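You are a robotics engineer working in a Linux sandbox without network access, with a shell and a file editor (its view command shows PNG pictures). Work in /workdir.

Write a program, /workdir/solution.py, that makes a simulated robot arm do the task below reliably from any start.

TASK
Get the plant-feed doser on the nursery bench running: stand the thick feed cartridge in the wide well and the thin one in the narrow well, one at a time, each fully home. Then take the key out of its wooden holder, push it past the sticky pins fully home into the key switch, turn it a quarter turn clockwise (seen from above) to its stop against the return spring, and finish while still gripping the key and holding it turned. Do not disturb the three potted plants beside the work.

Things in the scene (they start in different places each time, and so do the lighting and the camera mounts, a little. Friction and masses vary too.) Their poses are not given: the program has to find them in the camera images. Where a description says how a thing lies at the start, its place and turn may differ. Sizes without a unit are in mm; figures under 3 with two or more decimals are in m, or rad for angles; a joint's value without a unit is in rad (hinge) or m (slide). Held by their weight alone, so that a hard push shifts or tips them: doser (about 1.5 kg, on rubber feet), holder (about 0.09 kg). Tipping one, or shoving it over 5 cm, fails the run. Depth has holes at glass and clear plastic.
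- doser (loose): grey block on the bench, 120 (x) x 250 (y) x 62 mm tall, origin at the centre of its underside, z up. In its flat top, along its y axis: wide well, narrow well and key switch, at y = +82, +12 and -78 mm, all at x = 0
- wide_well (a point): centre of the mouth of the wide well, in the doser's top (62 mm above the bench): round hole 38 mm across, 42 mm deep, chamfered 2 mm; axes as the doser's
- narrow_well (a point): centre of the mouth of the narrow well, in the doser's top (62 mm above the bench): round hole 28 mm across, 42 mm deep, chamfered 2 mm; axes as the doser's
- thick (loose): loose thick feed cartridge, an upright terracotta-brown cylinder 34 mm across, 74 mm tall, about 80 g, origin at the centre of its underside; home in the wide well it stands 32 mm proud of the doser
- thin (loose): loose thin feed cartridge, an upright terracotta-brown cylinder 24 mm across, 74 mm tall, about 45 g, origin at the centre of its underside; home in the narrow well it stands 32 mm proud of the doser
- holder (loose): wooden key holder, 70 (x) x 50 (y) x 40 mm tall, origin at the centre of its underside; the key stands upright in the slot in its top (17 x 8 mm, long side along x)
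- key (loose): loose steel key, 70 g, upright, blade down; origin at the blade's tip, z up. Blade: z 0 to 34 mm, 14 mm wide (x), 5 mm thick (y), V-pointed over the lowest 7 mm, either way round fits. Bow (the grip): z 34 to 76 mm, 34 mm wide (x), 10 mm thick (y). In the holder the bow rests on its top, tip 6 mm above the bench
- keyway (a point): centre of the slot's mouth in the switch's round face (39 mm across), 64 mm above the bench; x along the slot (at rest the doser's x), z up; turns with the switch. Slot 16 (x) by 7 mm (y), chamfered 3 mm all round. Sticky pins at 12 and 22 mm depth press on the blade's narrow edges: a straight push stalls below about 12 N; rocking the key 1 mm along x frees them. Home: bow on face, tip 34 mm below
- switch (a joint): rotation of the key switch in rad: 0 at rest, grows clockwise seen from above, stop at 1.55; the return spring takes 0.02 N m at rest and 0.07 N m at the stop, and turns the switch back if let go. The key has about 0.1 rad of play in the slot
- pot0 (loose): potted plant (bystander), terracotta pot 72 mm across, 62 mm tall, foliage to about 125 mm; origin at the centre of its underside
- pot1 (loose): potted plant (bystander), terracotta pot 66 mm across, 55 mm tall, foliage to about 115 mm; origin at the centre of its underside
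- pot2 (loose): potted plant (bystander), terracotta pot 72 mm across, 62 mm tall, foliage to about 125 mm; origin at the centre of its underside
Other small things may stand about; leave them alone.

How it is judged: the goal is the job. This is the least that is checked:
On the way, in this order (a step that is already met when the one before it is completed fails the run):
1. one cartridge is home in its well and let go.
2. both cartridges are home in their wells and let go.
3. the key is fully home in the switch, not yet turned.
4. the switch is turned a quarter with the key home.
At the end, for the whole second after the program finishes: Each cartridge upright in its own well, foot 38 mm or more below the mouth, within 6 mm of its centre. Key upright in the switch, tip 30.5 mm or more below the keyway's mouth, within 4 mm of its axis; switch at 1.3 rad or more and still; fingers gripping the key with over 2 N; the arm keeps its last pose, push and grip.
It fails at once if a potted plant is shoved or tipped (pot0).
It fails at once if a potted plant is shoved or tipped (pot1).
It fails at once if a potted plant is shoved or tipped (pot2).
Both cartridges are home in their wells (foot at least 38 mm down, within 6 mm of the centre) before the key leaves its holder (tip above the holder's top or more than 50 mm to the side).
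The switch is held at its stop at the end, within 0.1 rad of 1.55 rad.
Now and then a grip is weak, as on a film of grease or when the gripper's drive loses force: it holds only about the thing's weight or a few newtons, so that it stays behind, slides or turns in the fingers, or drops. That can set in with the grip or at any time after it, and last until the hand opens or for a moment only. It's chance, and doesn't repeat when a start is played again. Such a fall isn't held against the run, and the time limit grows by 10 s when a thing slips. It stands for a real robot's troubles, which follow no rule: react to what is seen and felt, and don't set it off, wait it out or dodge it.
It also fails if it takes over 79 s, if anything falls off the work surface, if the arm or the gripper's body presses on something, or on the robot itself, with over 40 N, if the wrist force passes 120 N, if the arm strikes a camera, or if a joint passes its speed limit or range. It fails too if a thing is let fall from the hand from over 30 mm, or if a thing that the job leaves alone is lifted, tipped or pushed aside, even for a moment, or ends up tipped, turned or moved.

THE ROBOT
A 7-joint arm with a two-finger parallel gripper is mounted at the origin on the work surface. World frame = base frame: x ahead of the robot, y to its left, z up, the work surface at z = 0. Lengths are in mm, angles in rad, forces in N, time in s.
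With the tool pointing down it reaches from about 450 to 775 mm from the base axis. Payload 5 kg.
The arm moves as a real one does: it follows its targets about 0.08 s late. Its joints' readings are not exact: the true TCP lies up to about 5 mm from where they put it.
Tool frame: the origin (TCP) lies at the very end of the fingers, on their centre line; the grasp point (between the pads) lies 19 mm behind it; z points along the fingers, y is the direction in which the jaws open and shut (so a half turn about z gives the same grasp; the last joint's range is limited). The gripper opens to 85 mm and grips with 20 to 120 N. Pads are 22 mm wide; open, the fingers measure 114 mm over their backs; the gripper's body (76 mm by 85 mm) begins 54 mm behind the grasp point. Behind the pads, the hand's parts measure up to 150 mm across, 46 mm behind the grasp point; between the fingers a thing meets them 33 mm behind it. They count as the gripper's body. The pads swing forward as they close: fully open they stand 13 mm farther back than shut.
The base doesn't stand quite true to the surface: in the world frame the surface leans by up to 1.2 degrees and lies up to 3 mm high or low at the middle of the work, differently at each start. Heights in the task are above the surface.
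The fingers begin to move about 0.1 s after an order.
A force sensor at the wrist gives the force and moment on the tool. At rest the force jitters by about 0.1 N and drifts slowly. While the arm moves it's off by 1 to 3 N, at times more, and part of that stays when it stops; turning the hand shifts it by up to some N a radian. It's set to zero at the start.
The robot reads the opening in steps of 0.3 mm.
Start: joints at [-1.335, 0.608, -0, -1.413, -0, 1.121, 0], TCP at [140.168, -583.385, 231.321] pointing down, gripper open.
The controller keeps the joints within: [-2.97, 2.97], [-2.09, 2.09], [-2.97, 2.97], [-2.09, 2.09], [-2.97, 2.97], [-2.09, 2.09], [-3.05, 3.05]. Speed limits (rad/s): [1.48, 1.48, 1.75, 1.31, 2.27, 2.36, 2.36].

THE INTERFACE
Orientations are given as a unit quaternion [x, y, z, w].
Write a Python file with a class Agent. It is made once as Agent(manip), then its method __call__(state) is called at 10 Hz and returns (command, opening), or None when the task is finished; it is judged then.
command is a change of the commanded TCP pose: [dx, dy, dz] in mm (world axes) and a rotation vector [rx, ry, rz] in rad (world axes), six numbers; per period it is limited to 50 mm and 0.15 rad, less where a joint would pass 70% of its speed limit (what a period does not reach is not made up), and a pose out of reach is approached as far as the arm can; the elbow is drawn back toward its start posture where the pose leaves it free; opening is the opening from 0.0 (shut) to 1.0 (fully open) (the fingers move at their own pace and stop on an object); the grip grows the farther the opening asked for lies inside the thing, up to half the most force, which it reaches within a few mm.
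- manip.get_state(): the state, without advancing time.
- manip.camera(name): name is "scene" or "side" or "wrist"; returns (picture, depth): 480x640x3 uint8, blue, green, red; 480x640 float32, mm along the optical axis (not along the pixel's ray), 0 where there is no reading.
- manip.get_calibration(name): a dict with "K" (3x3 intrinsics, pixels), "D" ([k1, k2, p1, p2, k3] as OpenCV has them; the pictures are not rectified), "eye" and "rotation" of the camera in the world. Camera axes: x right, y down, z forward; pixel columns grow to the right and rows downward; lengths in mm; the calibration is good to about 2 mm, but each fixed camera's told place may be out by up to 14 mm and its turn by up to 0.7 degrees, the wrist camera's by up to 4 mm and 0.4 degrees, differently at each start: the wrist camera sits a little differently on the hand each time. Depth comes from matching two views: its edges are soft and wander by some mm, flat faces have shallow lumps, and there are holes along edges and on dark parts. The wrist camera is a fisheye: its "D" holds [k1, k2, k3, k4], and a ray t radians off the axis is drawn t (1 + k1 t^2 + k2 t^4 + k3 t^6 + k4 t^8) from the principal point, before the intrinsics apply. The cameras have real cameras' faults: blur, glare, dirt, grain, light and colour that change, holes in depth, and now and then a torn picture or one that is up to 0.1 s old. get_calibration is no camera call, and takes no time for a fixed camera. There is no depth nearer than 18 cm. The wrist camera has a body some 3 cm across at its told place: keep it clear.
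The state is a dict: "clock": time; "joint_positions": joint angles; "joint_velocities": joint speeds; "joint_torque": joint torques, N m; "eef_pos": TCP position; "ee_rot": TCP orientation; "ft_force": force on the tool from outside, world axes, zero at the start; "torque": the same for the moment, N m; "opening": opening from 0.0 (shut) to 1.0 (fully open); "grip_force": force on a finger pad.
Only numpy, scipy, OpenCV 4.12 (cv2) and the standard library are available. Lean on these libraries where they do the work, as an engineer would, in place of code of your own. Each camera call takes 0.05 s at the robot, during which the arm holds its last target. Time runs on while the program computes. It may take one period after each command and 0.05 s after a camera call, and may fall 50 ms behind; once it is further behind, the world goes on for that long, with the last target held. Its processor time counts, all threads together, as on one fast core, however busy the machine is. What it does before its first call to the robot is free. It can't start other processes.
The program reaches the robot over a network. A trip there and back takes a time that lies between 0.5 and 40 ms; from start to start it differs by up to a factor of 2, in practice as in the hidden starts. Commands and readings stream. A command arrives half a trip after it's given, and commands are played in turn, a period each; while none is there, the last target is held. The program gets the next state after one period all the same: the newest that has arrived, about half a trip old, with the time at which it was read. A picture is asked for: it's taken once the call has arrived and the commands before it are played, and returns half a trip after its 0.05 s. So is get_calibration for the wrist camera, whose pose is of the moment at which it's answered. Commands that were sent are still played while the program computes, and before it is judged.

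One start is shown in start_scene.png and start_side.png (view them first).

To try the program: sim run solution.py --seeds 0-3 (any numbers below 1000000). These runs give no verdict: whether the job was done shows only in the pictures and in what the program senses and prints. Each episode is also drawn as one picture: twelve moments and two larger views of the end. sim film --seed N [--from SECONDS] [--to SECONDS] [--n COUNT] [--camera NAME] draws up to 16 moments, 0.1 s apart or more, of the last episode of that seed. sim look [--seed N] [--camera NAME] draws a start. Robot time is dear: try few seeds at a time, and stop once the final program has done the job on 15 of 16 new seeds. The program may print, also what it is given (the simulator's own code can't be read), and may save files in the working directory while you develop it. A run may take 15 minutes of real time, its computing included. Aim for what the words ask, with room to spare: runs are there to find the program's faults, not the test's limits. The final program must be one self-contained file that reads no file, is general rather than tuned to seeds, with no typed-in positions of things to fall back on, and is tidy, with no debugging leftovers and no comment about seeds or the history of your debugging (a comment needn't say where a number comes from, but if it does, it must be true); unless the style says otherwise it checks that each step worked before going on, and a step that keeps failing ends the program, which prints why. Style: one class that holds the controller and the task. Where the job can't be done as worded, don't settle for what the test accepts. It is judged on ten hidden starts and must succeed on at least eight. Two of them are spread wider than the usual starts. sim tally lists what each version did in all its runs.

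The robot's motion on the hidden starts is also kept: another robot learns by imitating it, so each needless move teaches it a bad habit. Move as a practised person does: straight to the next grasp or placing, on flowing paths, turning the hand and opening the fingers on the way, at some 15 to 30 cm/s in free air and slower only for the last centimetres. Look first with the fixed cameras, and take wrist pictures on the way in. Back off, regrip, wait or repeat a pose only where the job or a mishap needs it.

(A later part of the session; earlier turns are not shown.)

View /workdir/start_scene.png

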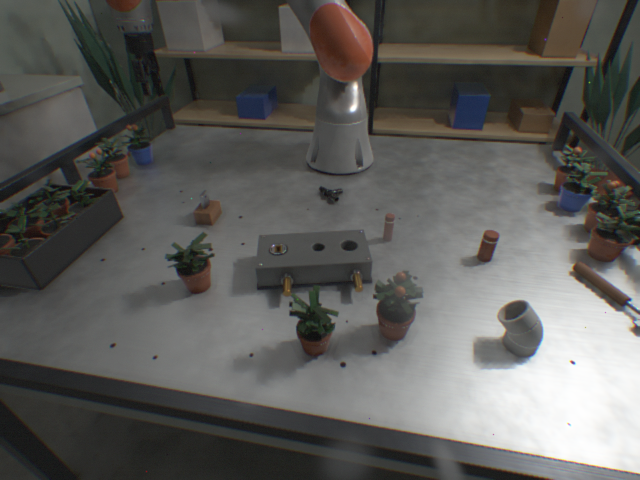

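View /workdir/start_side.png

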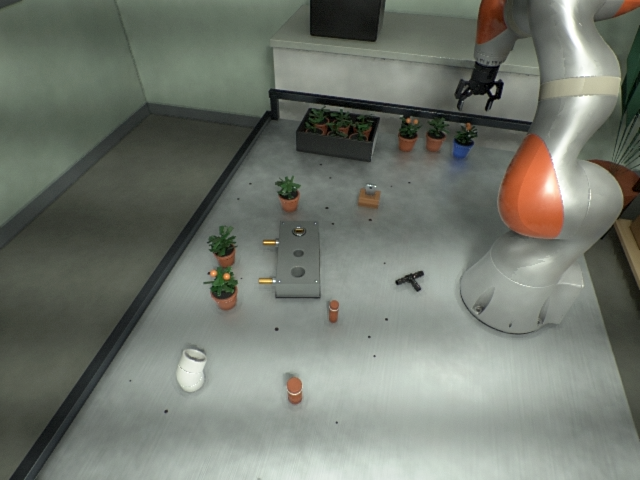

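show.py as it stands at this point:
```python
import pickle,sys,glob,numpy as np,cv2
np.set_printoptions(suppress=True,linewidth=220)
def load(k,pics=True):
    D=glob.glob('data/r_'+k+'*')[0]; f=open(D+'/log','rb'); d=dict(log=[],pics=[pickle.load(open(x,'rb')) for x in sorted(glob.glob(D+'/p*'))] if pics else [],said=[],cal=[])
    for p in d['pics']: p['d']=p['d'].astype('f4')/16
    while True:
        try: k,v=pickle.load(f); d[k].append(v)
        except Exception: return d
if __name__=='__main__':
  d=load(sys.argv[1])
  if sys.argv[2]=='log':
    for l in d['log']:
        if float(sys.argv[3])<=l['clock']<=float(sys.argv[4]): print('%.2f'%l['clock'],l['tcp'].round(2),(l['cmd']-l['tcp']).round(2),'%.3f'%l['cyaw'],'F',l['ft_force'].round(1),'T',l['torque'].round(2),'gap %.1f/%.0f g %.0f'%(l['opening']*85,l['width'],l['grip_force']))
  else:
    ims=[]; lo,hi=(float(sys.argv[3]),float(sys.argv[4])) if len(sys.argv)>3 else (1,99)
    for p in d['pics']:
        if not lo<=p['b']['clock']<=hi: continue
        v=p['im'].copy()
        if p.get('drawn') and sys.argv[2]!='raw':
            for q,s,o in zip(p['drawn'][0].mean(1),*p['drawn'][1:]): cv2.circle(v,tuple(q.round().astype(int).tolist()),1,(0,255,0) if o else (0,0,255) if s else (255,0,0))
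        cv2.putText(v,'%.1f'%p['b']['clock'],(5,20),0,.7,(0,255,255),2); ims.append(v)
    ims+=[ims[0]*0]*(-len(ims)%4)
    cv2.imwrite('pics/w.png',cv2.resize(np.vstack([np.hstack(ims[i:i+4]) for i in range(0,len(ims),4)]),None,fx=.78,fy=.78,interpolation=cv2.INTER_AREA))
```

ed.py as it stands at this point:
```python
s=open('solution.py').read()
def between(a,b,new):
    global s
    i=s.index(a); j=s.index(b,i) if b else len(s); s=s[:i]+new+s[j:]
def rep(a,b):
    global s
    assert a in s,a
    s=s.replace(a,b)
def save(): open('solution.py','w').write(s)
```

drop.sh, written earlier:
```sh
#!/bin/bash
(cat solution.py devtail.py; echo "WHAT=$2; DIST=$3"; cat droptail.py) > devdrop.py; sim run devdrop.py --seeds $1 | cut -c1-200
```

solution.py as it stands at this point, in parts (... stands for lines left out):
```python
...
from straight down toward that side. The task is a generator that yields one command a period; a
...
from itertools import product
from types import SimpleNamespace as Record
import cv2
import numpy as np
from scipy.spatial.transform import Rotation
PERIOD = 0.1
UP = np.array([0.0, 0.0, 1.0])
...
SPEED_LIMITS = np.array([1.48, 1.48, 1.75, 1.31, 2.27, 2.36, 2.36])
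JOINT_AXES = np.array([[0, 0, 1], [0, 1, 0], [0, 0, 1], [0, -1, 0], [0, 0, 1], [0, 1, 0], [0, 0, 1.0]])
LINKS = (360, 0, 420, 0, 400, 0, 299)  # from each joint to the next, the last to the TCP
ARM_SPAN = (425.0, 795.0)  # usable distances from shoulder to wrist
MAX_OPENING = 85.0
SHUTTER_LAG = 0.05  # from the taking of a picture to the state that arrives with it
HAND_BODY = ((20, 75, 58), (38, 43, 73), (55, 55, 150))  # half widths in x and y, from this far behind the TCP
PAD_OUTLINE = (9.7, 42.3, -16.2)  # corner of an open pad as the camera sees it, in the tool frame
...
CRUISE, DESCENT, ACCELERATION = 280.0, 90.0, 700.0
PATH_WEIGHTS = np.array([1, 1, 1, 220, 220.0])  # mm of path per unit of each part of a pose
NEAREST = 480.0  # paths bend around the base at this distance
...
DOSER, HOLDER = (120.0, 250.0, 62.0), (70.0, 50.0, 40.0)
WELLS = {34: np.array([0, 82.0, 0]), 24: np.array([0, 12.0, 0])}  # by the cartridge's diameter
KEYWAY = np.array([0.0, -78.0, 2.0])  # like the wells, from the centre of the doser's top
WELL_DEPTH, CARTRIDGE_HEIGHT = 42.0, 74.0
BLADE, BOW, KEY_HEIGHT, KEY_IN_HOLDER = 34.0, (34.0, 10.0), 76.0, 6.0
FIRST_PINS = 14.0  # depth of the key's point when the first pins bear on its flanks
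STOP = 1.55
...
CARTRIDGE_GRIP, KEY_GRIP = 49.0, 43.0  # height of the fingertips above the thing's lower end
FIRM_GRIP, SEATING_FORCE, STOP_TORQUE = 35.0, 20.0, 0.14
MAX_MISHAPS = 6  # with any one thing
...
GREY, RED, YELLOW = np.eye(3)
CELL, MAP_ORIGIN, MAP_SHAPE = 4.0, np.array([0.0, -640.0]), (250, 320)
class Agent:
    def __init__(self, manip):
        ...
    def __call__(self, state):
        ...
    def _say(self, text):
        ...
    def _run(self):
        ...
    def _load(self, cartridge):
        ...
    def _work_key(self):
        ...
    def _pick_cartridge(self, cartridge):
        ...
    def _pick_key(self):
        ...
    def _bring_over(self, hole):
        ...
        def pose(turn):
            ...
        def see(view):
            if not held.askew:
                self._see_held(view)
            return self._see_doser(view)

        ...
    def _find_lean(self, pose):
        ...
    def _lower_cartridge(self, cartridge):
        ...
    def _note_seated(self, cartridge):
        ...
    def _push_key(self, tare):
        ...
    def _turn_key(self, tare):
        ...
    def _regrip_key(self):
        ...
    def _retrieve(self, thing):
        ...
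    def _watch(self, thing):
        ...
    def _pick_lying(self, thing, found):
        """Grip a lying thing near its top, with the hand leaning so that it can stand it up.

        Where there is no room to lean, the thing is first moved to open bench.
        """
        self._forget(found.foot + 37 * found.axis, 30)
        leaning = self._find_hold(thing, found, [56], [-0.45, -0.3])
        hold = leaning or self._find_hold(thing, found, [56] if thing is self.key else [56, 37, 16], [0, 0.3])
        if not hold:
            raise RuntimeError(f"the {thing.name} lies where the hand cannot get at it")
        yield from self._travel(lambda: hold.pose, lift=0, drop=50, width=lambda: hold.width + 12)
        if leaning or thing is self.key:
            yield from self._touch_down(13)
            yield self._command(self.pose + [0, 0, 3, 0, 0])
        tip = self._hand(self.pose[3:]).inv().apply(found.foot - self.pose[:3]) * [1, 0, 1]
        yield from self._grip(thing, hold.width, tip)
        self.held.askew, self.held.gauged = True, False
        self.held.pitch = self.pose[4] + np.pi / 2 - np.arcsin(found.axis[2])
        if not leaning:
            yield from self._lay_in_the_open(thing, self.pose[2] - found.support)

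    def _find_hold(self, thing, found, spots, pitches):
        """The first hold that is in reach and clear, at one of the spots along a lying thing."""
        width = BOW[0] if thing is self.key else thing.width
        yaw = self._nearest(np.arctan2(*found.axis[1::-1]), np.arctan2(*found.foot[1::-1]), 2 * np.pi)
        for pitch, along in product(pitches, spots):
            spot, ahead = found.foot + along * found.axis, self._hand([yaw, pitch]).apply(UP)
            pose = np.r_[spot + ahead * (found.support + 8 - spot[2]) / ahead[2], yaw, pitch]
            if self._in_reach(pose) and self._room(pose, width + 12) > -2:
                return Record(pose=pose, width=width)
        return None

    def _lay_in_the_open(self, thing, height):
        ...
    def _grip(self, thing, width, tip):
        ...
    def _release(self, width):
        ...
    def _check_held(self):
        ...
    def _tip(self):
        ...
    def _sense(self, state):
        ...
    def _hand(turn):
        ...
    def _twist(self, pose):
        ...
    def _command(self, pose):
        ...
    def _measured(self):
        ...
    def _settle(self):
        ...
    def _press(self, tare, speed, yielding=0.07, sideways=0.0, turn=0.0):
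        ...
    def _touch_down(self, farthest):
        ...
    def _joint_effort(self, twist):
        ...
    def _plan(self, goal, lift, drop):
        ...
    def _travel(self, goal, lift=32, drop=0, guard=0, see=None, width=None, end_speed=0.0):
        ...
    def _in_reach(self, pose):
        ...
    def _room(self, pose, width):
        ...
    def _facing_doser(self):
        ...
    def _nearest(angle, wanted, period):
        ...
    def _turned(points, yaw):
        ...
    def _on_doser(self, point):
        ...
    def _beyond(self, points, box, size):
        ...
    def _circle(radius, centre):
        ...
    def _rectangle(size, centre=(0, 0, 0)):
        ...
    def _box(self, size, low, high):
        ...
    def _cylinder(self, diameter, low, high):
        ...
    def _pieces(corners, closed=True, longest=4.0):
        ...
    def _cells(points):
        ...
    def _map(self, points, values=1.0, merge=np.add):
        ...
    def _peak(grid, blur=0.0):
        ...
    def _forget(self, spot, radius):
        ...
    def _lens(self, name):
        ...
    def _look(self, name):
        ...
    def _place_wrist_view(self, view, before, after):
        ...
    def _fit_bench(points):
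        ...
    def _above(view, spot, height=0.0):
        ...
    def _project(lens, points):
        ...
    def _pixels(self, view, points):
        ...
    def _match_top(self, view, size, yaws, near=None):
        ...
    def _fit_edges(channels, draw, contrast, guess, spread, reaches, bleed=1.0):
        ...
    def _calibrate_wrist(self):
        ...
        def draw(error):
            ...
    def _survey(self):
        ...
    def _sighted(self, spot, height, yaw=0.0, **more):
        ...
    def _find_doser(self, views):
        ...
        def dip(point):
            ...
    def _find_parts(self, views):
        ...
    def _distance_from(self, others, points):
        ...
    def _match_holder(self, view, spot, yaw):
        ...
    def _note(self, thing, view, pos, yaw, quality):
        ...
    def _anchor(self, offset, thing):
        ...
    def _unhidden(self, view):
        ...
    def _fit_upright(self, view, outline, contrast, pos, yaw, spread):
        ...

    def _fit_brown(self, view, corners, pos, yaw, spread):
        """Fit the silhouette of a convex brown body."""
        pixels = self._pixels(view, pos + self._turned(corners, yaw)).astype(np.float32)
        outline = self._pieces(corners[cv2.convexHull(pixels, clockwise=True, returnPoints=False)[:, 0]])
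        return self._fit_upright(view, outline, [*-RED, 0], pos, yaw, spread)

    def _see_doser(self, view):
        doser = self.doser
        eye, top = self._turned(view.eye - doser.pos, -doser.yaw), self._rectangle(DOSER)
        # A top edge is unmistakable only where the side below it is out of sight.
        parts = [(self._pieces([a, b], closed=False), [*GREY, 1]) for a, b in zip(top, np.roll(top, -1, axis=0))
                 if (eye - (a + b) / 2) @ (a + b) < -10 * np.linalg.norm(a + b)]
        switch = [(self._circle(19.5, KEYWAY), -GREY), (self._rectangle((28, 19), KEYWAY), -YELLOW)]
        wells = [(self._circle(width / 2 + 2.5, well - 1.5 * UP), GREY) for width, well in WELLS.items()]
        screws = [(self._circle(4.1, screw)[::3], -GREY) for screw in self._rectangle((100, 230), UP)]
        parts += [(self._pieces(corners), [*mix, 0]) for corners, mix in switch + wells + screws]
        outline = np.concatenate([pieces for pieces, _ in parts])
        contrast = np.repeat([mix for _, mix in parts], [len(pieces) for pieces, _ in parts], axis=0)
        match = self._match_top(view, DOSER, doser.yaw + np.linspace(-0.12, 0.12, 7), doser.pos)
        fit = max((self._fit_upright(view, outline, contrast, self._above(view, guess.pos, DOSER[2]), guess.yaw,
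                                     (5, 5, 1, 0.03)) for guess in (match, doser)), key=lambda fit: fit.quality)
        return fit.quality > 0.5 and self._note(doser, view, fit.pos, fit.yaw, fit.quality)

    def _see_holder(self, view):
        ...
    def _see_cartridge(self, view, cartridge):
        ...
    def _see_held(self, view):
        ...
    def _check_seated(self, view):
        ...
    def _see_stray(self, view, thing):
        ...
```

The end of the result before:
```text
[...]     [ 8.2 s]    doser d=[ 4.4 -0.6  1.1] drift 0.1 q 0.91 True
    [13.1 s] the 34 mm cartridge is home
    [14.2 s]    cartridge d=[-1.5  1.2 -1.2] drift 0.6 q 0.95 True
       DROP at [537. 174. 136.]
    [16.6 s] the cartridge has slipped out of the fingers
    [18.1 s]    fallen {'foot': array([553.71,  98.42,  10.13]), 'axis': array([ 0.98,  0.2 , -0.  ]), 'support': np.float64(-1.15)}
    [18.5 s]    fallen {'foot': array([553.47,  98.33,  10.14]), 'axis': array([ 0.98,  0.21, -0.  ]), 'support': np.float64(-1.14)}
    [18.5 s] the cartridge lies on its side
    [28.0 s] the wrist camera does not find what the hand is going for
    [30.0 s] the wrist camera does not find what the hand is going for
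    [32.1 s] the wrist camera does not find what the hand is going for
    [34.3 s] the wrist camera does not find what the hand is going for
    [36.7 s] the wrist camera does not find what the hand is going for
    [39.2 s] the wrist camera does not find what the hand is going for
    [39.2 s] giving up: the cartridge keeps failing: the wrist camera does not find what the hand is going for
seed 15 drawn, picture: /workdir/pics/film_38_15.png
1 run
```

```bash
cd /workdir && python3 show.py 1213.94_139 pics 26 30; python3 show.py 1213.94_139 log 18.5 28.5 | cut -c1-140 | awk 'NR%3==0'
```

View /workdir/pics/w.png

```text
18.85 [518.04  74.47 195.88] [20.89  8.33 -6.84] 0.161 F [-2.8 -0.4  0.8] T [-0.   -0.09  0.01] gap 62.3/36 g 0
19.15 [549.88  87.06 183.36] [ 19.63   7.84 -15.31] 0.183 F [-1.1 -0.6  0.9] T [ 0.03 -0.25  0.02] gap 36.1/36 g 0
19.45 [579.73  98.85 156.22] [ 17.62   7.08 -34.71] 0.202 F [-1.2 -0.5  0.9] T [ 0.06 -0.4   0.01] gap 36.1/36 g 0
19.75 [602.8  108.09  99.26] [  3.71   1.46 -32.29] 0.209 F [-1.   0.2 -0.8] T [ 0.12 -0.56  0.01] gap 36.1/36 g 0
20.05 [606.61 109.61  55.71] [  0.09   0.01 -17.95] 0.209 F [-1.4 -1.   0.1] T [ 0.1  -0.53 -0.  ] gap 36.1/36 g 0
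20.35 [606.72 109.62  28.49] [ -0.02  -0.   -15.87] 0.209 F [-1.4 -0.1  0.6] T [ 0.09 -0.52  0.01] gap 36.1/36 g 0
20.65 [606.6  109.61   8.23] [ 0.1   0.01 -1.37] 0.209 F [-1.4 -0.8 -0.1] T [ 0.12 -0.53 -0.  ] gap 36.1/36 g 0
20.95 [606.71 109.62   6.86] [-0.01  0.   -0.6 ] 0.209 F [-1.3 -0.6  0.7] T [ 0.12 -0.52  0.  ] gap 36.1/36 g 0
21.25 [606.71 109.62   5.65] [-0.01 -0.   -1.19] 0.209 F [-1.2 -0.6  0.6] T [ 0.11 -0.52 -0.  ] gap 36.1/36 g 0
21.55 [606.7  109.62   3.84] [-0.    0.   -1.18] 0.209 F [-1.  -0.7  0.7] T [ 0.1  -0.51  0.  ] gap 36.1/36 g 0
21.85 [606.71 109.63   2.05] [-0.01 -0.01 -1.19] 0.209 F [-1.1 -0.3  0.7] T [ 0.1  -0.51  0.01] gap 36.1/36 g 0
22.15 [606.71 109.63   0.25] [-0.01 -0.01 -1.19] 0.209 F [-1.3 -0.6  0.3] T [ 0.11 -0.51  0.01] gap 36.1/36 g 0
22.45 [606.72 109.61  -1.35] [-0.02  0.01  2.21] 0.209 F [-1.5 -0.8  9.5] T [-0.18  0.3   0.01] gap 36.1/36 g 4
22.75 [606.74 109.63   0.87] [-0.04 -0.01 -0.01] 0.209 F [-1.4 -0.4  0.5] T [ 0.1  -0.51  0.01] gap 26.5/0 g 0
23.05 [606.61 109.62   1.99] [ 0.09  0.   19.87] 0.209 F [-1.6  0.1 -2. ] T [ 0.13 -0.59 -0.  ] gap 23.2/0 g 20
23.35 [606.47 109.1   44.42] [-2.11 -7.11 53.26] 0.232 F [-1.6  0.5 -2.5] T [ 0.13 -0.59 -0.01] gap 21.5/0 g 61
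23.65 [601.87  92.83 123.27] [ -7.47 -23.28  38.87] 0.330 F [-1.   0.1  1.6] T [ 0.16 -0.49 -0.01] gap 21.5/0 g 61
23.95 [590.41  55.57 175.6 ] [ -9.29 -29.32  18.67] 0.461 F [-1.5  0.6  0.6] T [ 0.16 -0.37  0.02] gap 21.5/0 g 61
24.25 [576.19   9.32 199.62] [-11.09 -35.3    2.55] 0.619 F [-1.6 -0.2 -0.1] T [ 0.14 -0.22  0.02] gap 21.5/0 g 61
24.55 [561.19 -39.06 198.17] [ -4.22 -13.43 -10.45] 0.700 F [-2.  -1.8 -0. ] T [-0.04 -0.04  0.04] gap 21.5/0 g 61
24.85 [556.38 -54.4  182.73] [-0.11 -0.34 -3.35] 0.706 F [-1.4 -1.8 -0.7] T [-0.02 -0.03  0.03] gap 21.5/0 g 61
25.15 [556.43 -54.07 178.96] [-0.15 -0.67 -0.27] 0.706 F [-1.  -0.4  0. ] T [-0.03  0.    0.03] gap 21.5/0 g 61
25.45 [556.13 -54.   177.68] [ 0.15 -0.73 -0.39] 0.706 F [-1.6 -0.8  0. ] T [-0.3   0.31  0.03] gap 21.5/0 g 61
25.75 [556.14 -54.31 176.14] [ 0.13 -0.42 -0.55] 0.706 F [-1.3 -1.4 -1. ] T [-0.44  0.46  0.03] gap 21.5/0 g 61
26.05 [556.11 -54.35 174.01] [ 0.16 -0.38 -1.13] 0.706 F [-1.3 -0.9 -0.3] T [-0.53  0.58  0.03] gap 21.5/0 g 61
26.35 [556.03 -54.34 170.3 ] [ 0.25 -0.39 -3.61] 0.706 F [-1.3 -0.9 -0.6] T [-0.62  0.7   0.03] gap 21.5/0 g 61
26.65 [556.14 -54.77 159.32] [  0.13   0.03 -16.9 ] 0.706 F [-1.9 -1.1 -1.4] T [-0.73  0.79  0.02] gap 21.5/0 g 61
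27.11 [556.23 -54.55 133.47] [ 0.05 -0.18 -0.07] 0.706 F [-1.2 -0.7 -1. ] T [-0.71  0.77  0.03] gap 21.5/0 g 61
27.65 [556.26 -54.59 133.28] [ 0.02 -0.14  0.13] 0.706 F [-1.2 -0.6 -0.8] T [-0.7   0.76  0.03] gap 21.5/0 g 61
28.10 [556.26 -54.57 133.29] [ 0.01 -0.17  0.11] 0.706 F [-1.2 -0.6 -0.9] T [-0.7   0.76  0.03] gap 21.5/0 g 61
28.40 [556.19 -54.55 134.41] [ 0.09 -0.18 19.61] 0.706 F [-1.  -0.9 -2.4] T [-0.74  0.82  0.02] gap 21.5/0 g 61
```

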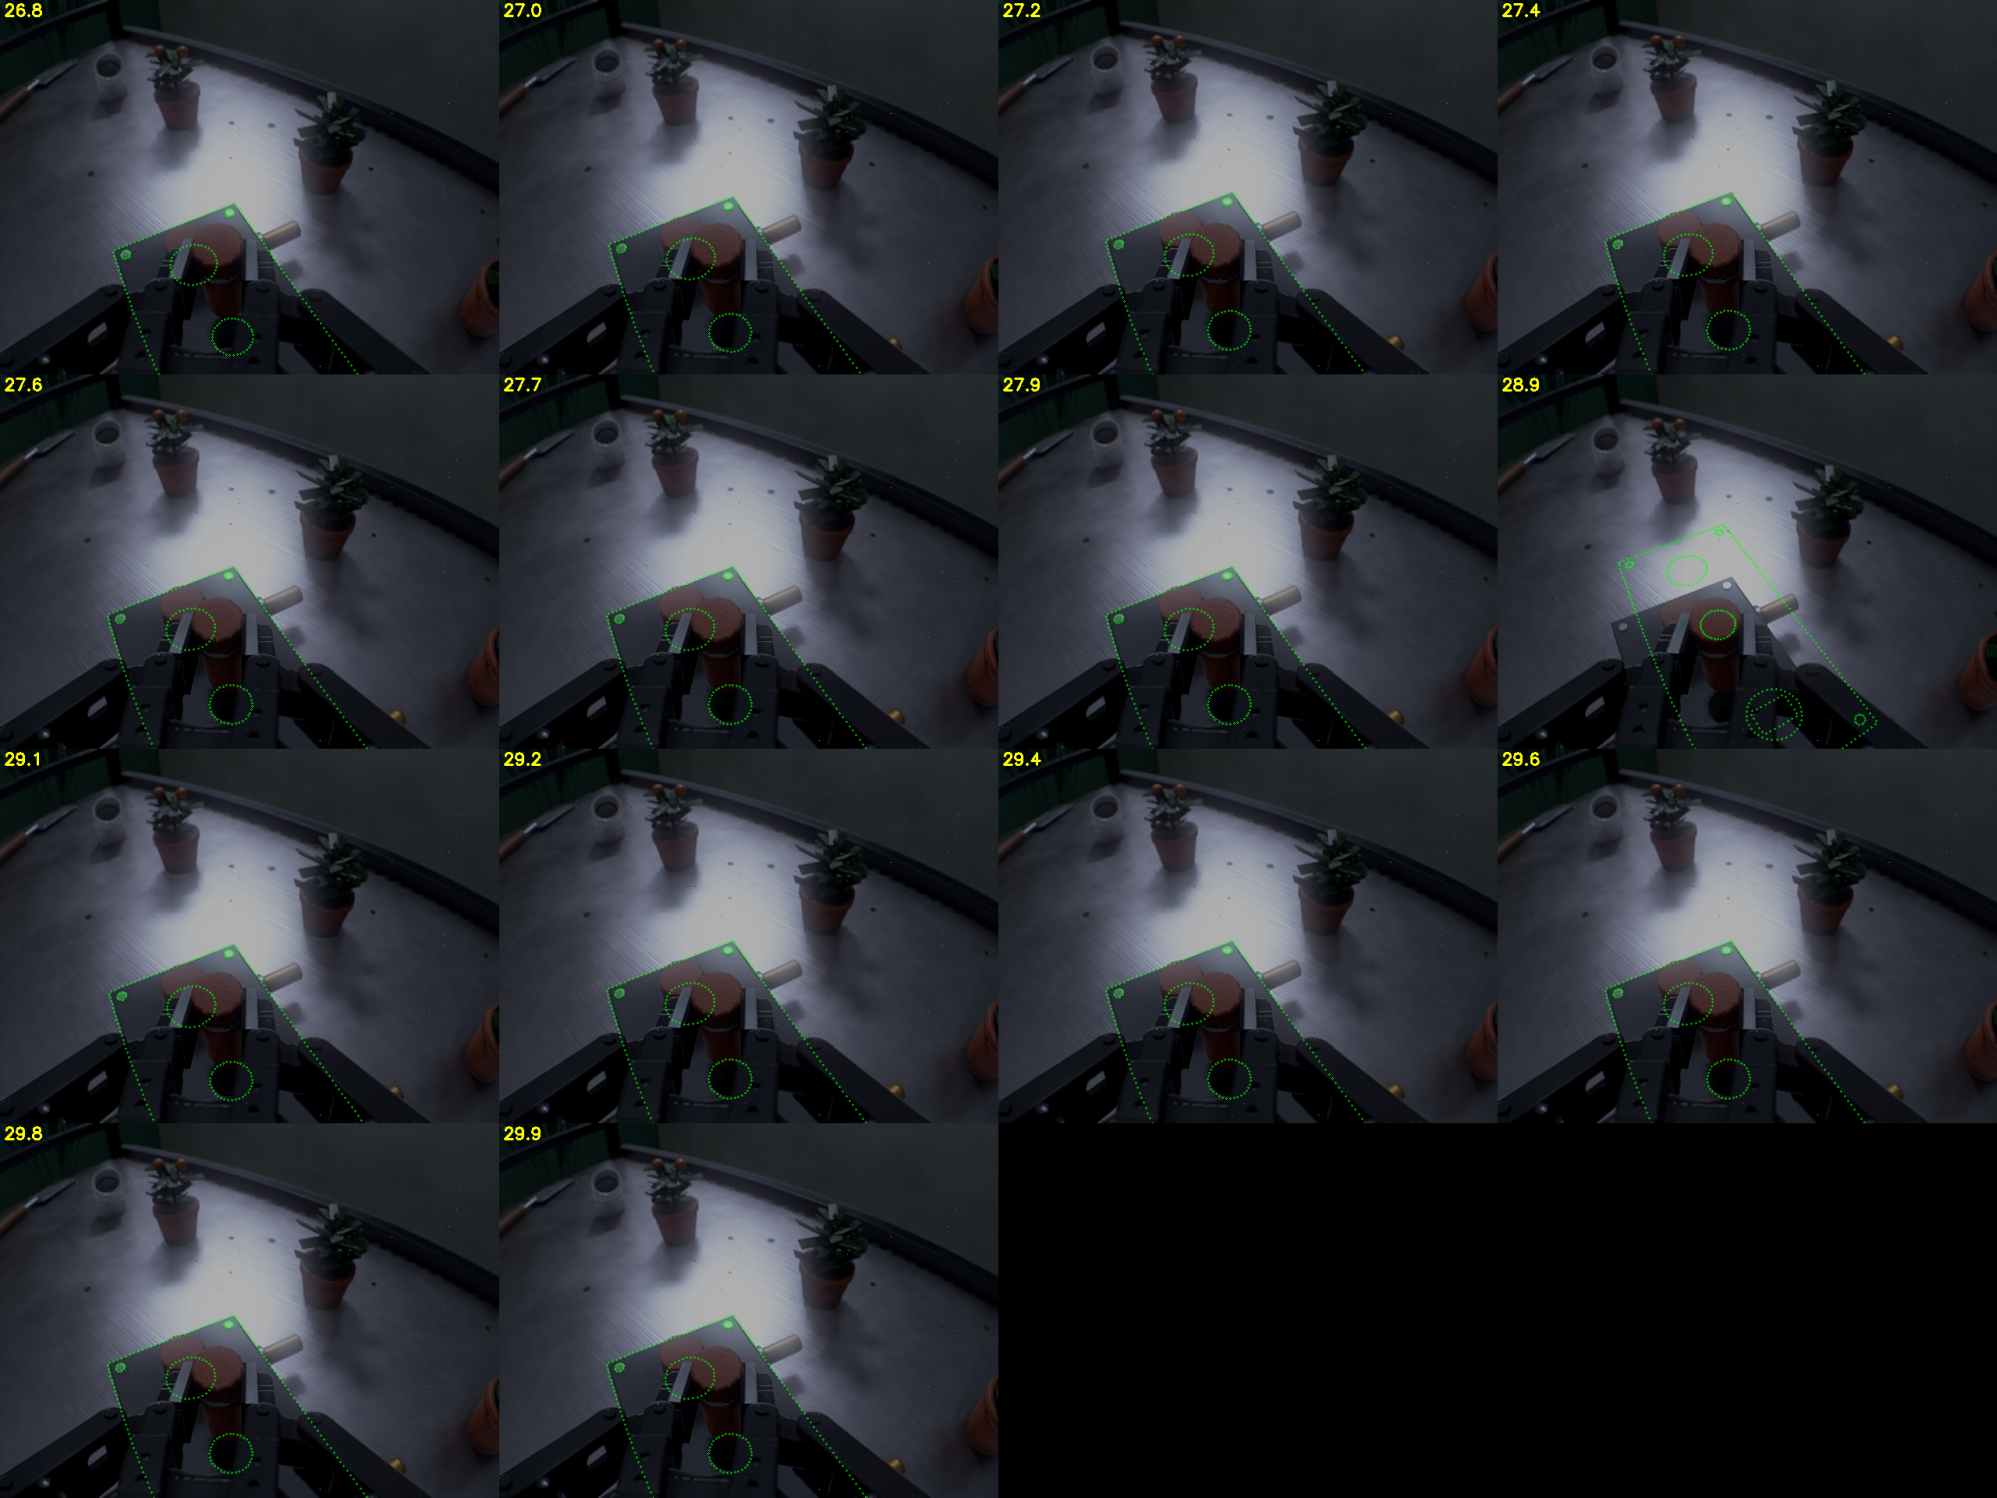

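```bash
cd /workdir && cat > e3.py <<'EOF'
from ed import *
rep('''            if not held.askew:
                self._see_held(view)
            return self._see_doser(view)''','''            if held.askew:  # the hand hides most of the doser, whose place is known well enough if need be
                self._see_doser(view, 0.25)
                return True
            self._see_held(view)
            return self._see_doser(view, 0.5)''')
rep("def _see_doser(self, view):","def _see_doser(self, view, enough):")
rep("return fit.quality > 0.5 and self._note(doser","return fit.quality > enough and self._note(doser")
rep("found.support + 8 - spot[2]","found.support + 6 - spot[2]")
rep("yield from self._touch_down(13)","yield from self._touch_down(12)")
save()
EOF
python3 e3.py; ./drop.sh 15 24 20;  ./drop.sh 12 24 16
```

```text
seed 15: ran (23.84 s, 0.31 s of it while the program computed)
  peaks (forces smoothed over 0.04 s; joint_speed as a share of its limit): {'wrist_N': 56.63, 'joint_speed': 0.38}
  printed:
    log r_1213.94_139.68
    [ 4.7 s]    cartridge d=[ 3.7 -7.9 -5.7] drift 0.1 q 0.93 False
    [ 4.9 s]    cartridge d=[-0.5 -0.5 -8.3] drift 1.4 q 0.89 False
    [ 5.1 s]    cartridge d=[-1.1  1.  -5.9] drift 4.3 q 0.95 False
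    [ 5.3 s]    cartridge d=[ 0.   0.  -5.9] drift 2.5 q 0.93 True
    [ 8.5 s]    held [ 0.8  0.  49. ] pitch 0.00 True
    [ 8.5 s]    doser d=[ 4.8 -0.6 -1.7] drift 0.1 q 0.93 True
    [11.0 s] the 34 mm cartridge is home
    [12.1 s]    cartridge d=[-1.5  1.3  2.4] drift 0.4 q 0.93 True
       DROP at [538. 173. 136.]
    [14.5 s] the cartridge has slipped out of the fingers
    [16.0 s]    fallen {'foot': array([556.16,  94.12,  10.35]), 'axis': array([ 0.94, -0.35, -0.  ]), 'support': np.float64(-1.04)}
    [16.4 s]    fallen {'foot': array([555.98,  94.15,  10.07]), 'axis': array([ 0.94, -0.35, -0.  ]), 'support': np.float64(-1.08)}
    [16.4 s] the cartridge lies on its side
    [16.4 s] the cartridge lies where the hand cannot get at it
    [17.4 s]    fallen {'foot': array([557.22,  94.68,  10.38]), 'axis': array([ 0.93, -0.35, -0.  ]), 'support': np.float64(-0.96)}
    [17.8 s]    fallen {'foot': array([557.14,  94.45,  10.33]), 'axis': array([ 0.94, -0.35, -0.  ]), 'support': np.float64(-0.97)}
    [17.8 s] the cartridge lies on its side
    [17.8 s] the cartridge lies where the hand cannot get at it
    [18.6 s]    fallen {'foot': array([556.75,  94.76,  10.31]), 'axis': array([ 0.94, -0.35, -0.  ]), 'support': np.float64(-0.96)}
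    [19.0 s]    fallen {'foot': array([556.76,  94.29,  10.33]), 'axis': array([ 0.94, -0.34, -0.  ]), 'support': np.float64(-0.96)}
    [19.0 s] the cartridge lies on its side
    [19.0 s] the cartridge lies where the hand cannot get at it
    [19.8 s]    fallen {'foot': array([557.36,  94.81,  10.47]), 'axis': array([ 0.94, -0.35, -0.  ]), 'support': np.float64(-0.97)}
    [20.1 s]    fallen {'foot': array([557.26,  94.63,  10.43]), 'axis': array([ 0.93, -0.36, -0.  ]), 'support': np.float64(-0.93)}
    [20.1 s] the cartridge lies on its side
    [20.1 s] the cartridge lies where the hand cannot get at it
    [20.9 s]    fallen {'foot': array([557.17,  94.32,  10.37]), 'axis': array([ 0.94, -0.35, -0.  ]), 'support': np.float64(-0.95)}
    [21.3 s]    fallen {'foot': array([557.09,  94.79,  10.51]), 'axis': array([ 0.94, -0.35, -0.  ]), 'support': np.float64(-0.92)}
    [21.3 s] the cartridge lies on its side
    [21.3 s] the cartridge lies where the hand cannot get at it
    [22.1 s]    fallen {'foot': array([557.18,  94.74,  10.35]), 'axis': array([ 0.94, -0.35, -0.  ]), 'support': np.float64(-0.92)}
    [22.5 s]    fallen {'foot': array([557.33,  94.92,  10.38]), 'axis': array([ 0.94, -0.35, -0.  ]), 'support': np.float64(-0.94)}
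    [22.5 s] the cartridge lies on its side
    [22.5 s] the cartridge lies where the hand cannot get at it
    [22.5 s] giving up: the cartridge keeps failing: the cartridge lies where the hand cannot get at it
seed 15 drawn, picture: /workdir/pics/film_39_15.png
1 run
seed 12: ran (44.3 s, 0.48 s of it while the program computed)
  peaks (forces smoothed over 0.04 s; joint_speed as a share of its limit): {'wrist_N': 33.56, 'joint_speed': 0.65}
  printed:
    log r_1213.94_189.67
    [ 4.7 s]    cartridge d=[-1.2 -8.5 -1.7] drift 0.4 q 0.81 True
    [ 7.6 s]    held [-0.5  0.  49. ] pitch -0.00 True
    [ 7.6 s]    doser d=[ 0.5  0.1 -0.7] drift 0.1 q 0.81 True
    [10.4 s] the 34 mm cartridge is home
    [11.7 s]    cartridge d=[-0.3  4.4  1. ] drift 0.1 q 0.77 True
       DROP at [547. 370. 113.]
    [13.9 s] the cartridge has slipped out of the fingers
    [15.6 s]    fallen {'foot': array([571.07, 272.23,   8.33]), 'axis': array([-0.04, -1.  , -0.  ]), 'support': np.float64(-2.93)}
    [16.0 s]    fallen {'foot': array([570.99, 272.91,   8.43]), 'axis': array([-0.04, -1.  , -0.  ]), 'support': np.float64(-2.9)}
    [16.0 s] the cartridge lies on its side
    [22.2 s] the cartridge lay in a tight spot, and is tried again on open bench
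    [24.9 s]    fallen {'foot': array([477.12, 278.81,   8.13]), 'axis': array([ 0.45, -0.89, -0.  ]), 'support': np.float64(-2.92)}
    [25.3 s]    fallen {'foot': array([476.59, 278.52,   8.32]), 'axis': array([ 0.46, -0.89, -0.  ]), 'support': np.float64(-2.92)}
    [25.3 s] the cartridge lies on its side
    [36.1 s] the cartridge is blocked 2 mm into its well
    [39.0 s] the cartridge is blocked 2 mm into its well
    [39.9 s]    doser d=[18.  61.7 -7.4] drift 0.2 q 0.27 False
    [42.4 s] the cartridge is blocked 1 mm into its well
    [42.7 s] there is no room to stand the cartridge up
    [43.0 s] there is no room to stand the cartridge up
    [43.0 s] giving up: the cartridge keeps failing: there is no room to stand the cartridge up
seed 12 drawn, picture: /workdir/pics/film_40_12.png
1 run
```

```bash
cd /workdir && python3 show.py 1213.94_139 log 8.6 10.6 | cut -c1-140; echo; python3 show.py 1213.94_189 log 33 37 | cut -c1-140;  python3 show.py 1213.94_189 pics 25 42
```

View /workdir/pics/w.png

```text
8.64 [567.91   5.88 129.35] [  3.7   -0.63 -10.98] -0.356 F [-1.5  0.3  0.9] T [-0.02 -0.03  0.03] gap 31.8/0 g 59
8.74 [570.08   5.52 123.98] [ 2.63 -0.46 -9.57] -0.361 F [-0.7 -0.2 -0.3] T [-0.02 -0.05  0.02] gap 31.8/0 g 59
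8.84 [571.55   5.26 118.47] [ 1.85 -0.32 -6.8 ] -0.364 F [-1.   0.1 -0.9] T [-0.02 -0.04 -0.01] gap 31.8/0 g 59
8.94 [572.61   5.07 114.45] [ 0.79 -0.13 -3.48] -0.364 F [-1.2 -0.1 -0.9] T [-0.02 -0.05  0.01] gap 31.8/0 g 59
9.04 [573.23   4.96 111.88] [ 0.17 -0.02 -2.4 ] -0.364 F [-0.8 -0.1 -1. ] T [-0.01 -0.06  0.01] gap 31.8/0 g 59
9.14 [573.37   4.95 110.79] [ 0.03 -0.01 -2.82] -0.364 F [-0.9  0.  -0.3] T [-0.02 -0.05  0.  ] gap 31.8/0 g 59
9.24 [573.38   4.94 109.4 ] [ 0.02  0.01 -2.93] -0.364 F [-1.  -0.2 -0.4] T [-0.01 -0.04  0.  ] gap 31.8/0 g 59
9.34 [573.38   4.94 107.91] [ 0.01 -0.   -2.93] -0.364 F [-0.9  0.  -0.7] T [-0.01 -0.04 -0.  ] gap 31.8/0 g 59
9.44 [573.38   4.95 106.4 ] [ 0.02 -0.01 -2.93] -0.364 F [-1.  -0.  -0.8] T [-0.03 -0.03  0.01] gap 31.8/0 g 59
9.54 [573.38   4.94 104.9 ] [ 0.02 -0.   -2.93] -0.364 F [-1.1  0.1 -0.4] T [-0.02 -0.03  0.  ] gap 31.8/0 g 59
9.64 [573.38   4.94 103.4 ] [ 0.02 -0.   -9.43] -0.364 F [-1.3 -0.1 -0.4] T [-0.02 -0.04  0.01] gap 31.8/0 g 59
9.74 [573.52   4.94 100.88] [ -0.12  -0.   -14.91] -0.364 F [-1.  -0.2  0.9] T [-0.02 -0.04 -0.01] gap 31.8/0 g 59
9.84 [573.48   4.94  93.74] [ -0.08   0.01 -15.77] -0.364 F [-0.8  0.2 -0.4] T [-0.02 -0.02 -0.  ] gap 31.8/0 g 59
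9.94 [573.42   4.93  85.73] [ -0.02   0.01 -13.76] -0.364 F [-0.8  0.2 -0.3] T [-0.   -0.03 -0.  ] gap 31.8/0 g 59
10.04 [573.36   4.95  78.04] [ 0.04 -0.   -9.07] -0.364 F [-0.6  0.2 -0.8] T [-0.01 -0.04  0.  ] gap 31.8/0 g 59
10.14 [573.3    4.95  72.25] [ 0.09 -0.01 -4.77] -0.364 F [-1.4 -0.3 -0.8] T [-0.03 -0.05  0.  ] gap 31.8/0 g 59
10.24 [573.31   4.95  69.09] [ 0.09 -0.01 -2.37] -0.364 F [-1.1  0.  -0.6] T [-0.   -0.04  0.  ] gap 31.8/0 g 59
10.34 [573.75   4.93  68.36] [-0.36  0.01 -1.64] -0.364 F [-9.6 -1.  44.9] T [-0.27  1.9   0.03] gap 32.1/48 g 64
10.44 [574.     4.89  68.21] [-0.6   0.05 -1.49] -0.364 F [-12.6  -1.5  57.1] T [-0.34  2.59  0.03] gap 32.1/48 g 65
10.54 [573.64   4.93  67.13] [-0.24  0.01  6.6 ] -0.364 F [-1.3  0.  -0.3] T [-0.02 -0.03 -0.01] gap 41.4/48 g 0

33.04 [655.47 117.66 173.93] [ 0.15 -0.65 -0.69] 0.981 F [0.8 0.2 0.7] T [-0.32  0.31 -0.02] gap 21.9/0 g 58
33.14 [655.39 117.54 173.2 ] [ 0.23 -0.53 -0.68] 0.981 F [ 1.  -0.3  0.1] T [-0.45  0.37 -0.03] gap 21.9/0 g 58
33.24 [655.35 117.39 172.43] [ 0.27 -0.39 -0.7 ] 0.981 F [ 0.6 -0.2  0.3] T [-0.53  0.41 -0.02] gap 21.9/0 g 58
33.34 [655.37 117.31 171.68] [ 0.25 -0.3  -0.87] 0.981 F [ 0.9 -0.2  0. ] T [-0.58  0.46 -0.03] gap 21.9/0 g 58
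33.44 [655.36 117.29 170.81] [ 0.25 -0.29 -1.14] 0.981 F [0.9 0.2 0.3] T [-0.63  0.5  -0.  ] gap 21.9/0 g 58
33.54 [655.33 117.32 169.79] [ 0.28 -0.32 -1.64] 0.981 F [ 1.4 -0.1  0.2] T [-0.66  0.53 -0.01] gap 21.9/0 g 58
33.64 [655.29 117.39 168.53] [ 0.33 -0.38 -2.56] 0.981 F [1.2 0.4 0.1] T [-0.72  0.55 -0.02] gap 21.9/0 g 58
33.74 [655.25 117.43 166.89] [ 0.37 -0.43 -3.85] 0.981 F [ 1.7 -0.1  0.5] T [-0.77  0.58 -0.01] gap 21.9/0 g 58
33.84 [655.26 117.28 164.77] [ 0.35 -0.28 -7.64] 0.981 F [ 1.2 -0.7  0.5] T [-0.83  0.63 -0.01] gap 21.9/0 g 58
33.94 [655.4  117.01 161.75] [  0.22  -0.   -13.62] 0.981 F [ 0.9 -1.1  0.2] T [-0.86  0.63 -0.  ] gap 21.9/0 g 58
34.04 [655.52 116.74 155.91] [  0.1    0.27 -16.78] 0.981 F [ 0.7 -0.8 -1.2] T [-0.9   0.68 -0.  ] gap 21.9/0 g 58
34.14 [655.59 116.87 147.67] [  0.03   0.13 -17.54] 0.981 F [1.3 0.5 0.5] T [-0.88  0.64 -0.02] gap 21.9/0 g 58
34.32 [655.63 117.01 137.76] [ -0.02  -0.   -13.8 ] 0.981 F [1.1 0.1 2.1] T [-0.8   0.59 -0.01] gap 21.9/0 g 58
34.42 [655.64 116.96 130.31] [ -0.02   0.05 -10.54] 0.981 F [ 0.6 -0.  -0.5] T [-0.9   0.66  0.  ] gap 21.9/0 g 58
34.52 [655.6  116.99 124.09] [ 0.02  0.02 -7.18] 0.981 F [ 1.   0.  -0.3] T [-0.91  0.68 -0.  ] gap 21.9/0 g 58
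34.62 [655.6  116.99 119.85] [ 0.02  0.01 -4.3 ] 0.981 F [ 1.3 -0.1 -0.2] T [-0.9   0.66 -0.01] gap 21.9/0 g 58
34.72 [655.59 117.   117.05] [ 0.03  0.01 -3.  ] 0.981 F [ 1.3 -0.2 -0.3] T [-0.89  0.66 -0.01] gap 21.9/0 g 58
34.82 [655.6  117.   115.46] [ 0.02  0.   -2.92] 0.981 F [ 1.3 -0.1  0.2] T [-0.88  0.66  0.  ] gap 21.9/0 g 58
34.92 [655.6  117.   113.98] [ 0.01  0.01 -2.94] 0.981 F [1.1 0.1 0.1] T [-0.88  0.65 -0.  ] gap 21.9/0 g 58
35.02 [655.6  117.   112.48] [ 0.01  0.   -2.93] 0.981 F [0.9 0.1 0.2] T [-0.88  0.67 -0.  ] gap 21.9/0 g 58
35.12 [655.6  117.01 110.99] [ 0.02 -0.   -2.95] 0.981 F [ 1.2 -0.2 -0.1] T [-0.88  0.67 -0.  ] gap 21.9/0 g 58
35.22 [655.69 117.11 109.88] [-0.4  -0.61 -1.44] 0.981 F [-0.9 -3.  15.6] T [ 1.29 -0.82  0.01] gap 21.9/0 g 59
35.32 [655.77 117.26 109.53] [-0.83 -1.24 -0.68] 0.981 F [-2.5 -4.7 26.2] T [ 2.77 -1.77  0.09] gap 21.9/0 g 60
35.42 [655.49 116.84 109.62] [-0.89 -1.32 -0.37] 0.981 F [-0.7 -2.5 20.1] T [ 2.06 -1.34  0.05] gap 21.9/0 g 60
35.52 [655.05 116.34 109.73] [-0.45 -0.83 -0.2 ] 0.981 F [ 1.1  0.3 13.4] T [ 1.35 -0.84  0.03] gap 21.9/0 g 59
35.62 [654.78 115.83 109.85] [-0.03 -0.11 -0.33] 0.981 F [2.3 1.4 8.5] T [ 0.74 -0.47 -0.01] gap 21.9/0 g 59
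35.72 [654.69 115.82 109.92] [ 0.16  0.07 -0.53] 0.981 F [2.  1.3 6.7] T [ 0.35 -0.18  0.  ] gap 21.9/0 g 59
35.82 [654.79 115.94 109.92] [ 0.06 -0.05 -0.6 ] 0.981 F [1.5 0.7 7.5] T [ 0.45 -0.22  0.04] gap 21.9/0 g 59
35.92 [654.89 116.09 109.88] [-0.04 -0.2  -0.54] 0.981 F [1.1 0.1 8.9] T [ 0.61 -0.35  0.03] gap 21.9/0 g 59
36.02 [654.91 116.12 109.86] [-0.07 -0.23 -0.47] 0.981 F [ 0.9 -0.1  9.6] T [ 0.7  -0.38  0.04] gap 21.9/0 g 59
36.12 [654.92 116.12 109.87] [-0.07 -0.23 -0.48] 0.981 F [ 0.9 -0.1  9.3] T [ 0.66 -0.35  0.04] gap 21.9/0 g 59
36.22 [654.91 116.11 109.88] [-0.06 -0.22 -0.49] 0.981 F [0.8 0.1 8.9] T [ 0.61 -0.32  0.05] gap 21.9/0 g 59
36.32 [654.91 116.11 109.89] [-0.06 -0.22 -0.5 ] 0.981 F [1.1 0.3 9. ] T [ 0.6  -0.32  0.05] gap 21.9/0 g 59
36.42 [654.91 116.12 109.88] [-0.06 -0.23  6.5 ] 0.981 F [0.9 0.2 8.9] T [ 0.6  -0.32  0.04] gap 21.9/0 g 59
36.52 [654.8  115.97 110.75] [ 0.05 -0.07 19.64] 0.981 F [ 1.  -0.2 -1.8] T [-0.96  0.72 -0.01] gap 21.9/0 g 58
36.62 [654.79 115.84 117.68] [ 0.21  0.26 27.73] 0.981 F [ 1.4 -0.2 -2.2] T [-0.96  0.71  0.  ] gap 21.9/0 g 58
36.72 [654.89 115.87 130.95] [ 0.58  0.94 26.14] 0.981 F [ 1.6  0.2 -0.1] T [-0.9   0.66 -0.01] gap 21.9/0 g 58
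36.82 [655.13 116.12 145.31] [0.48 0.88 3.73] 0.981 F [1.6 0.5 1.2] T [-0.86  0.63 -0.  ] gap 21.9/0 g 58
36.92 [655.69 116.75 154.38] [ -0.08   0.25 -14.33] 0.981 F [1.5 0.3 4.6] T [-0.67  0.51 -0.02] gap 21.9/0 g 58
```

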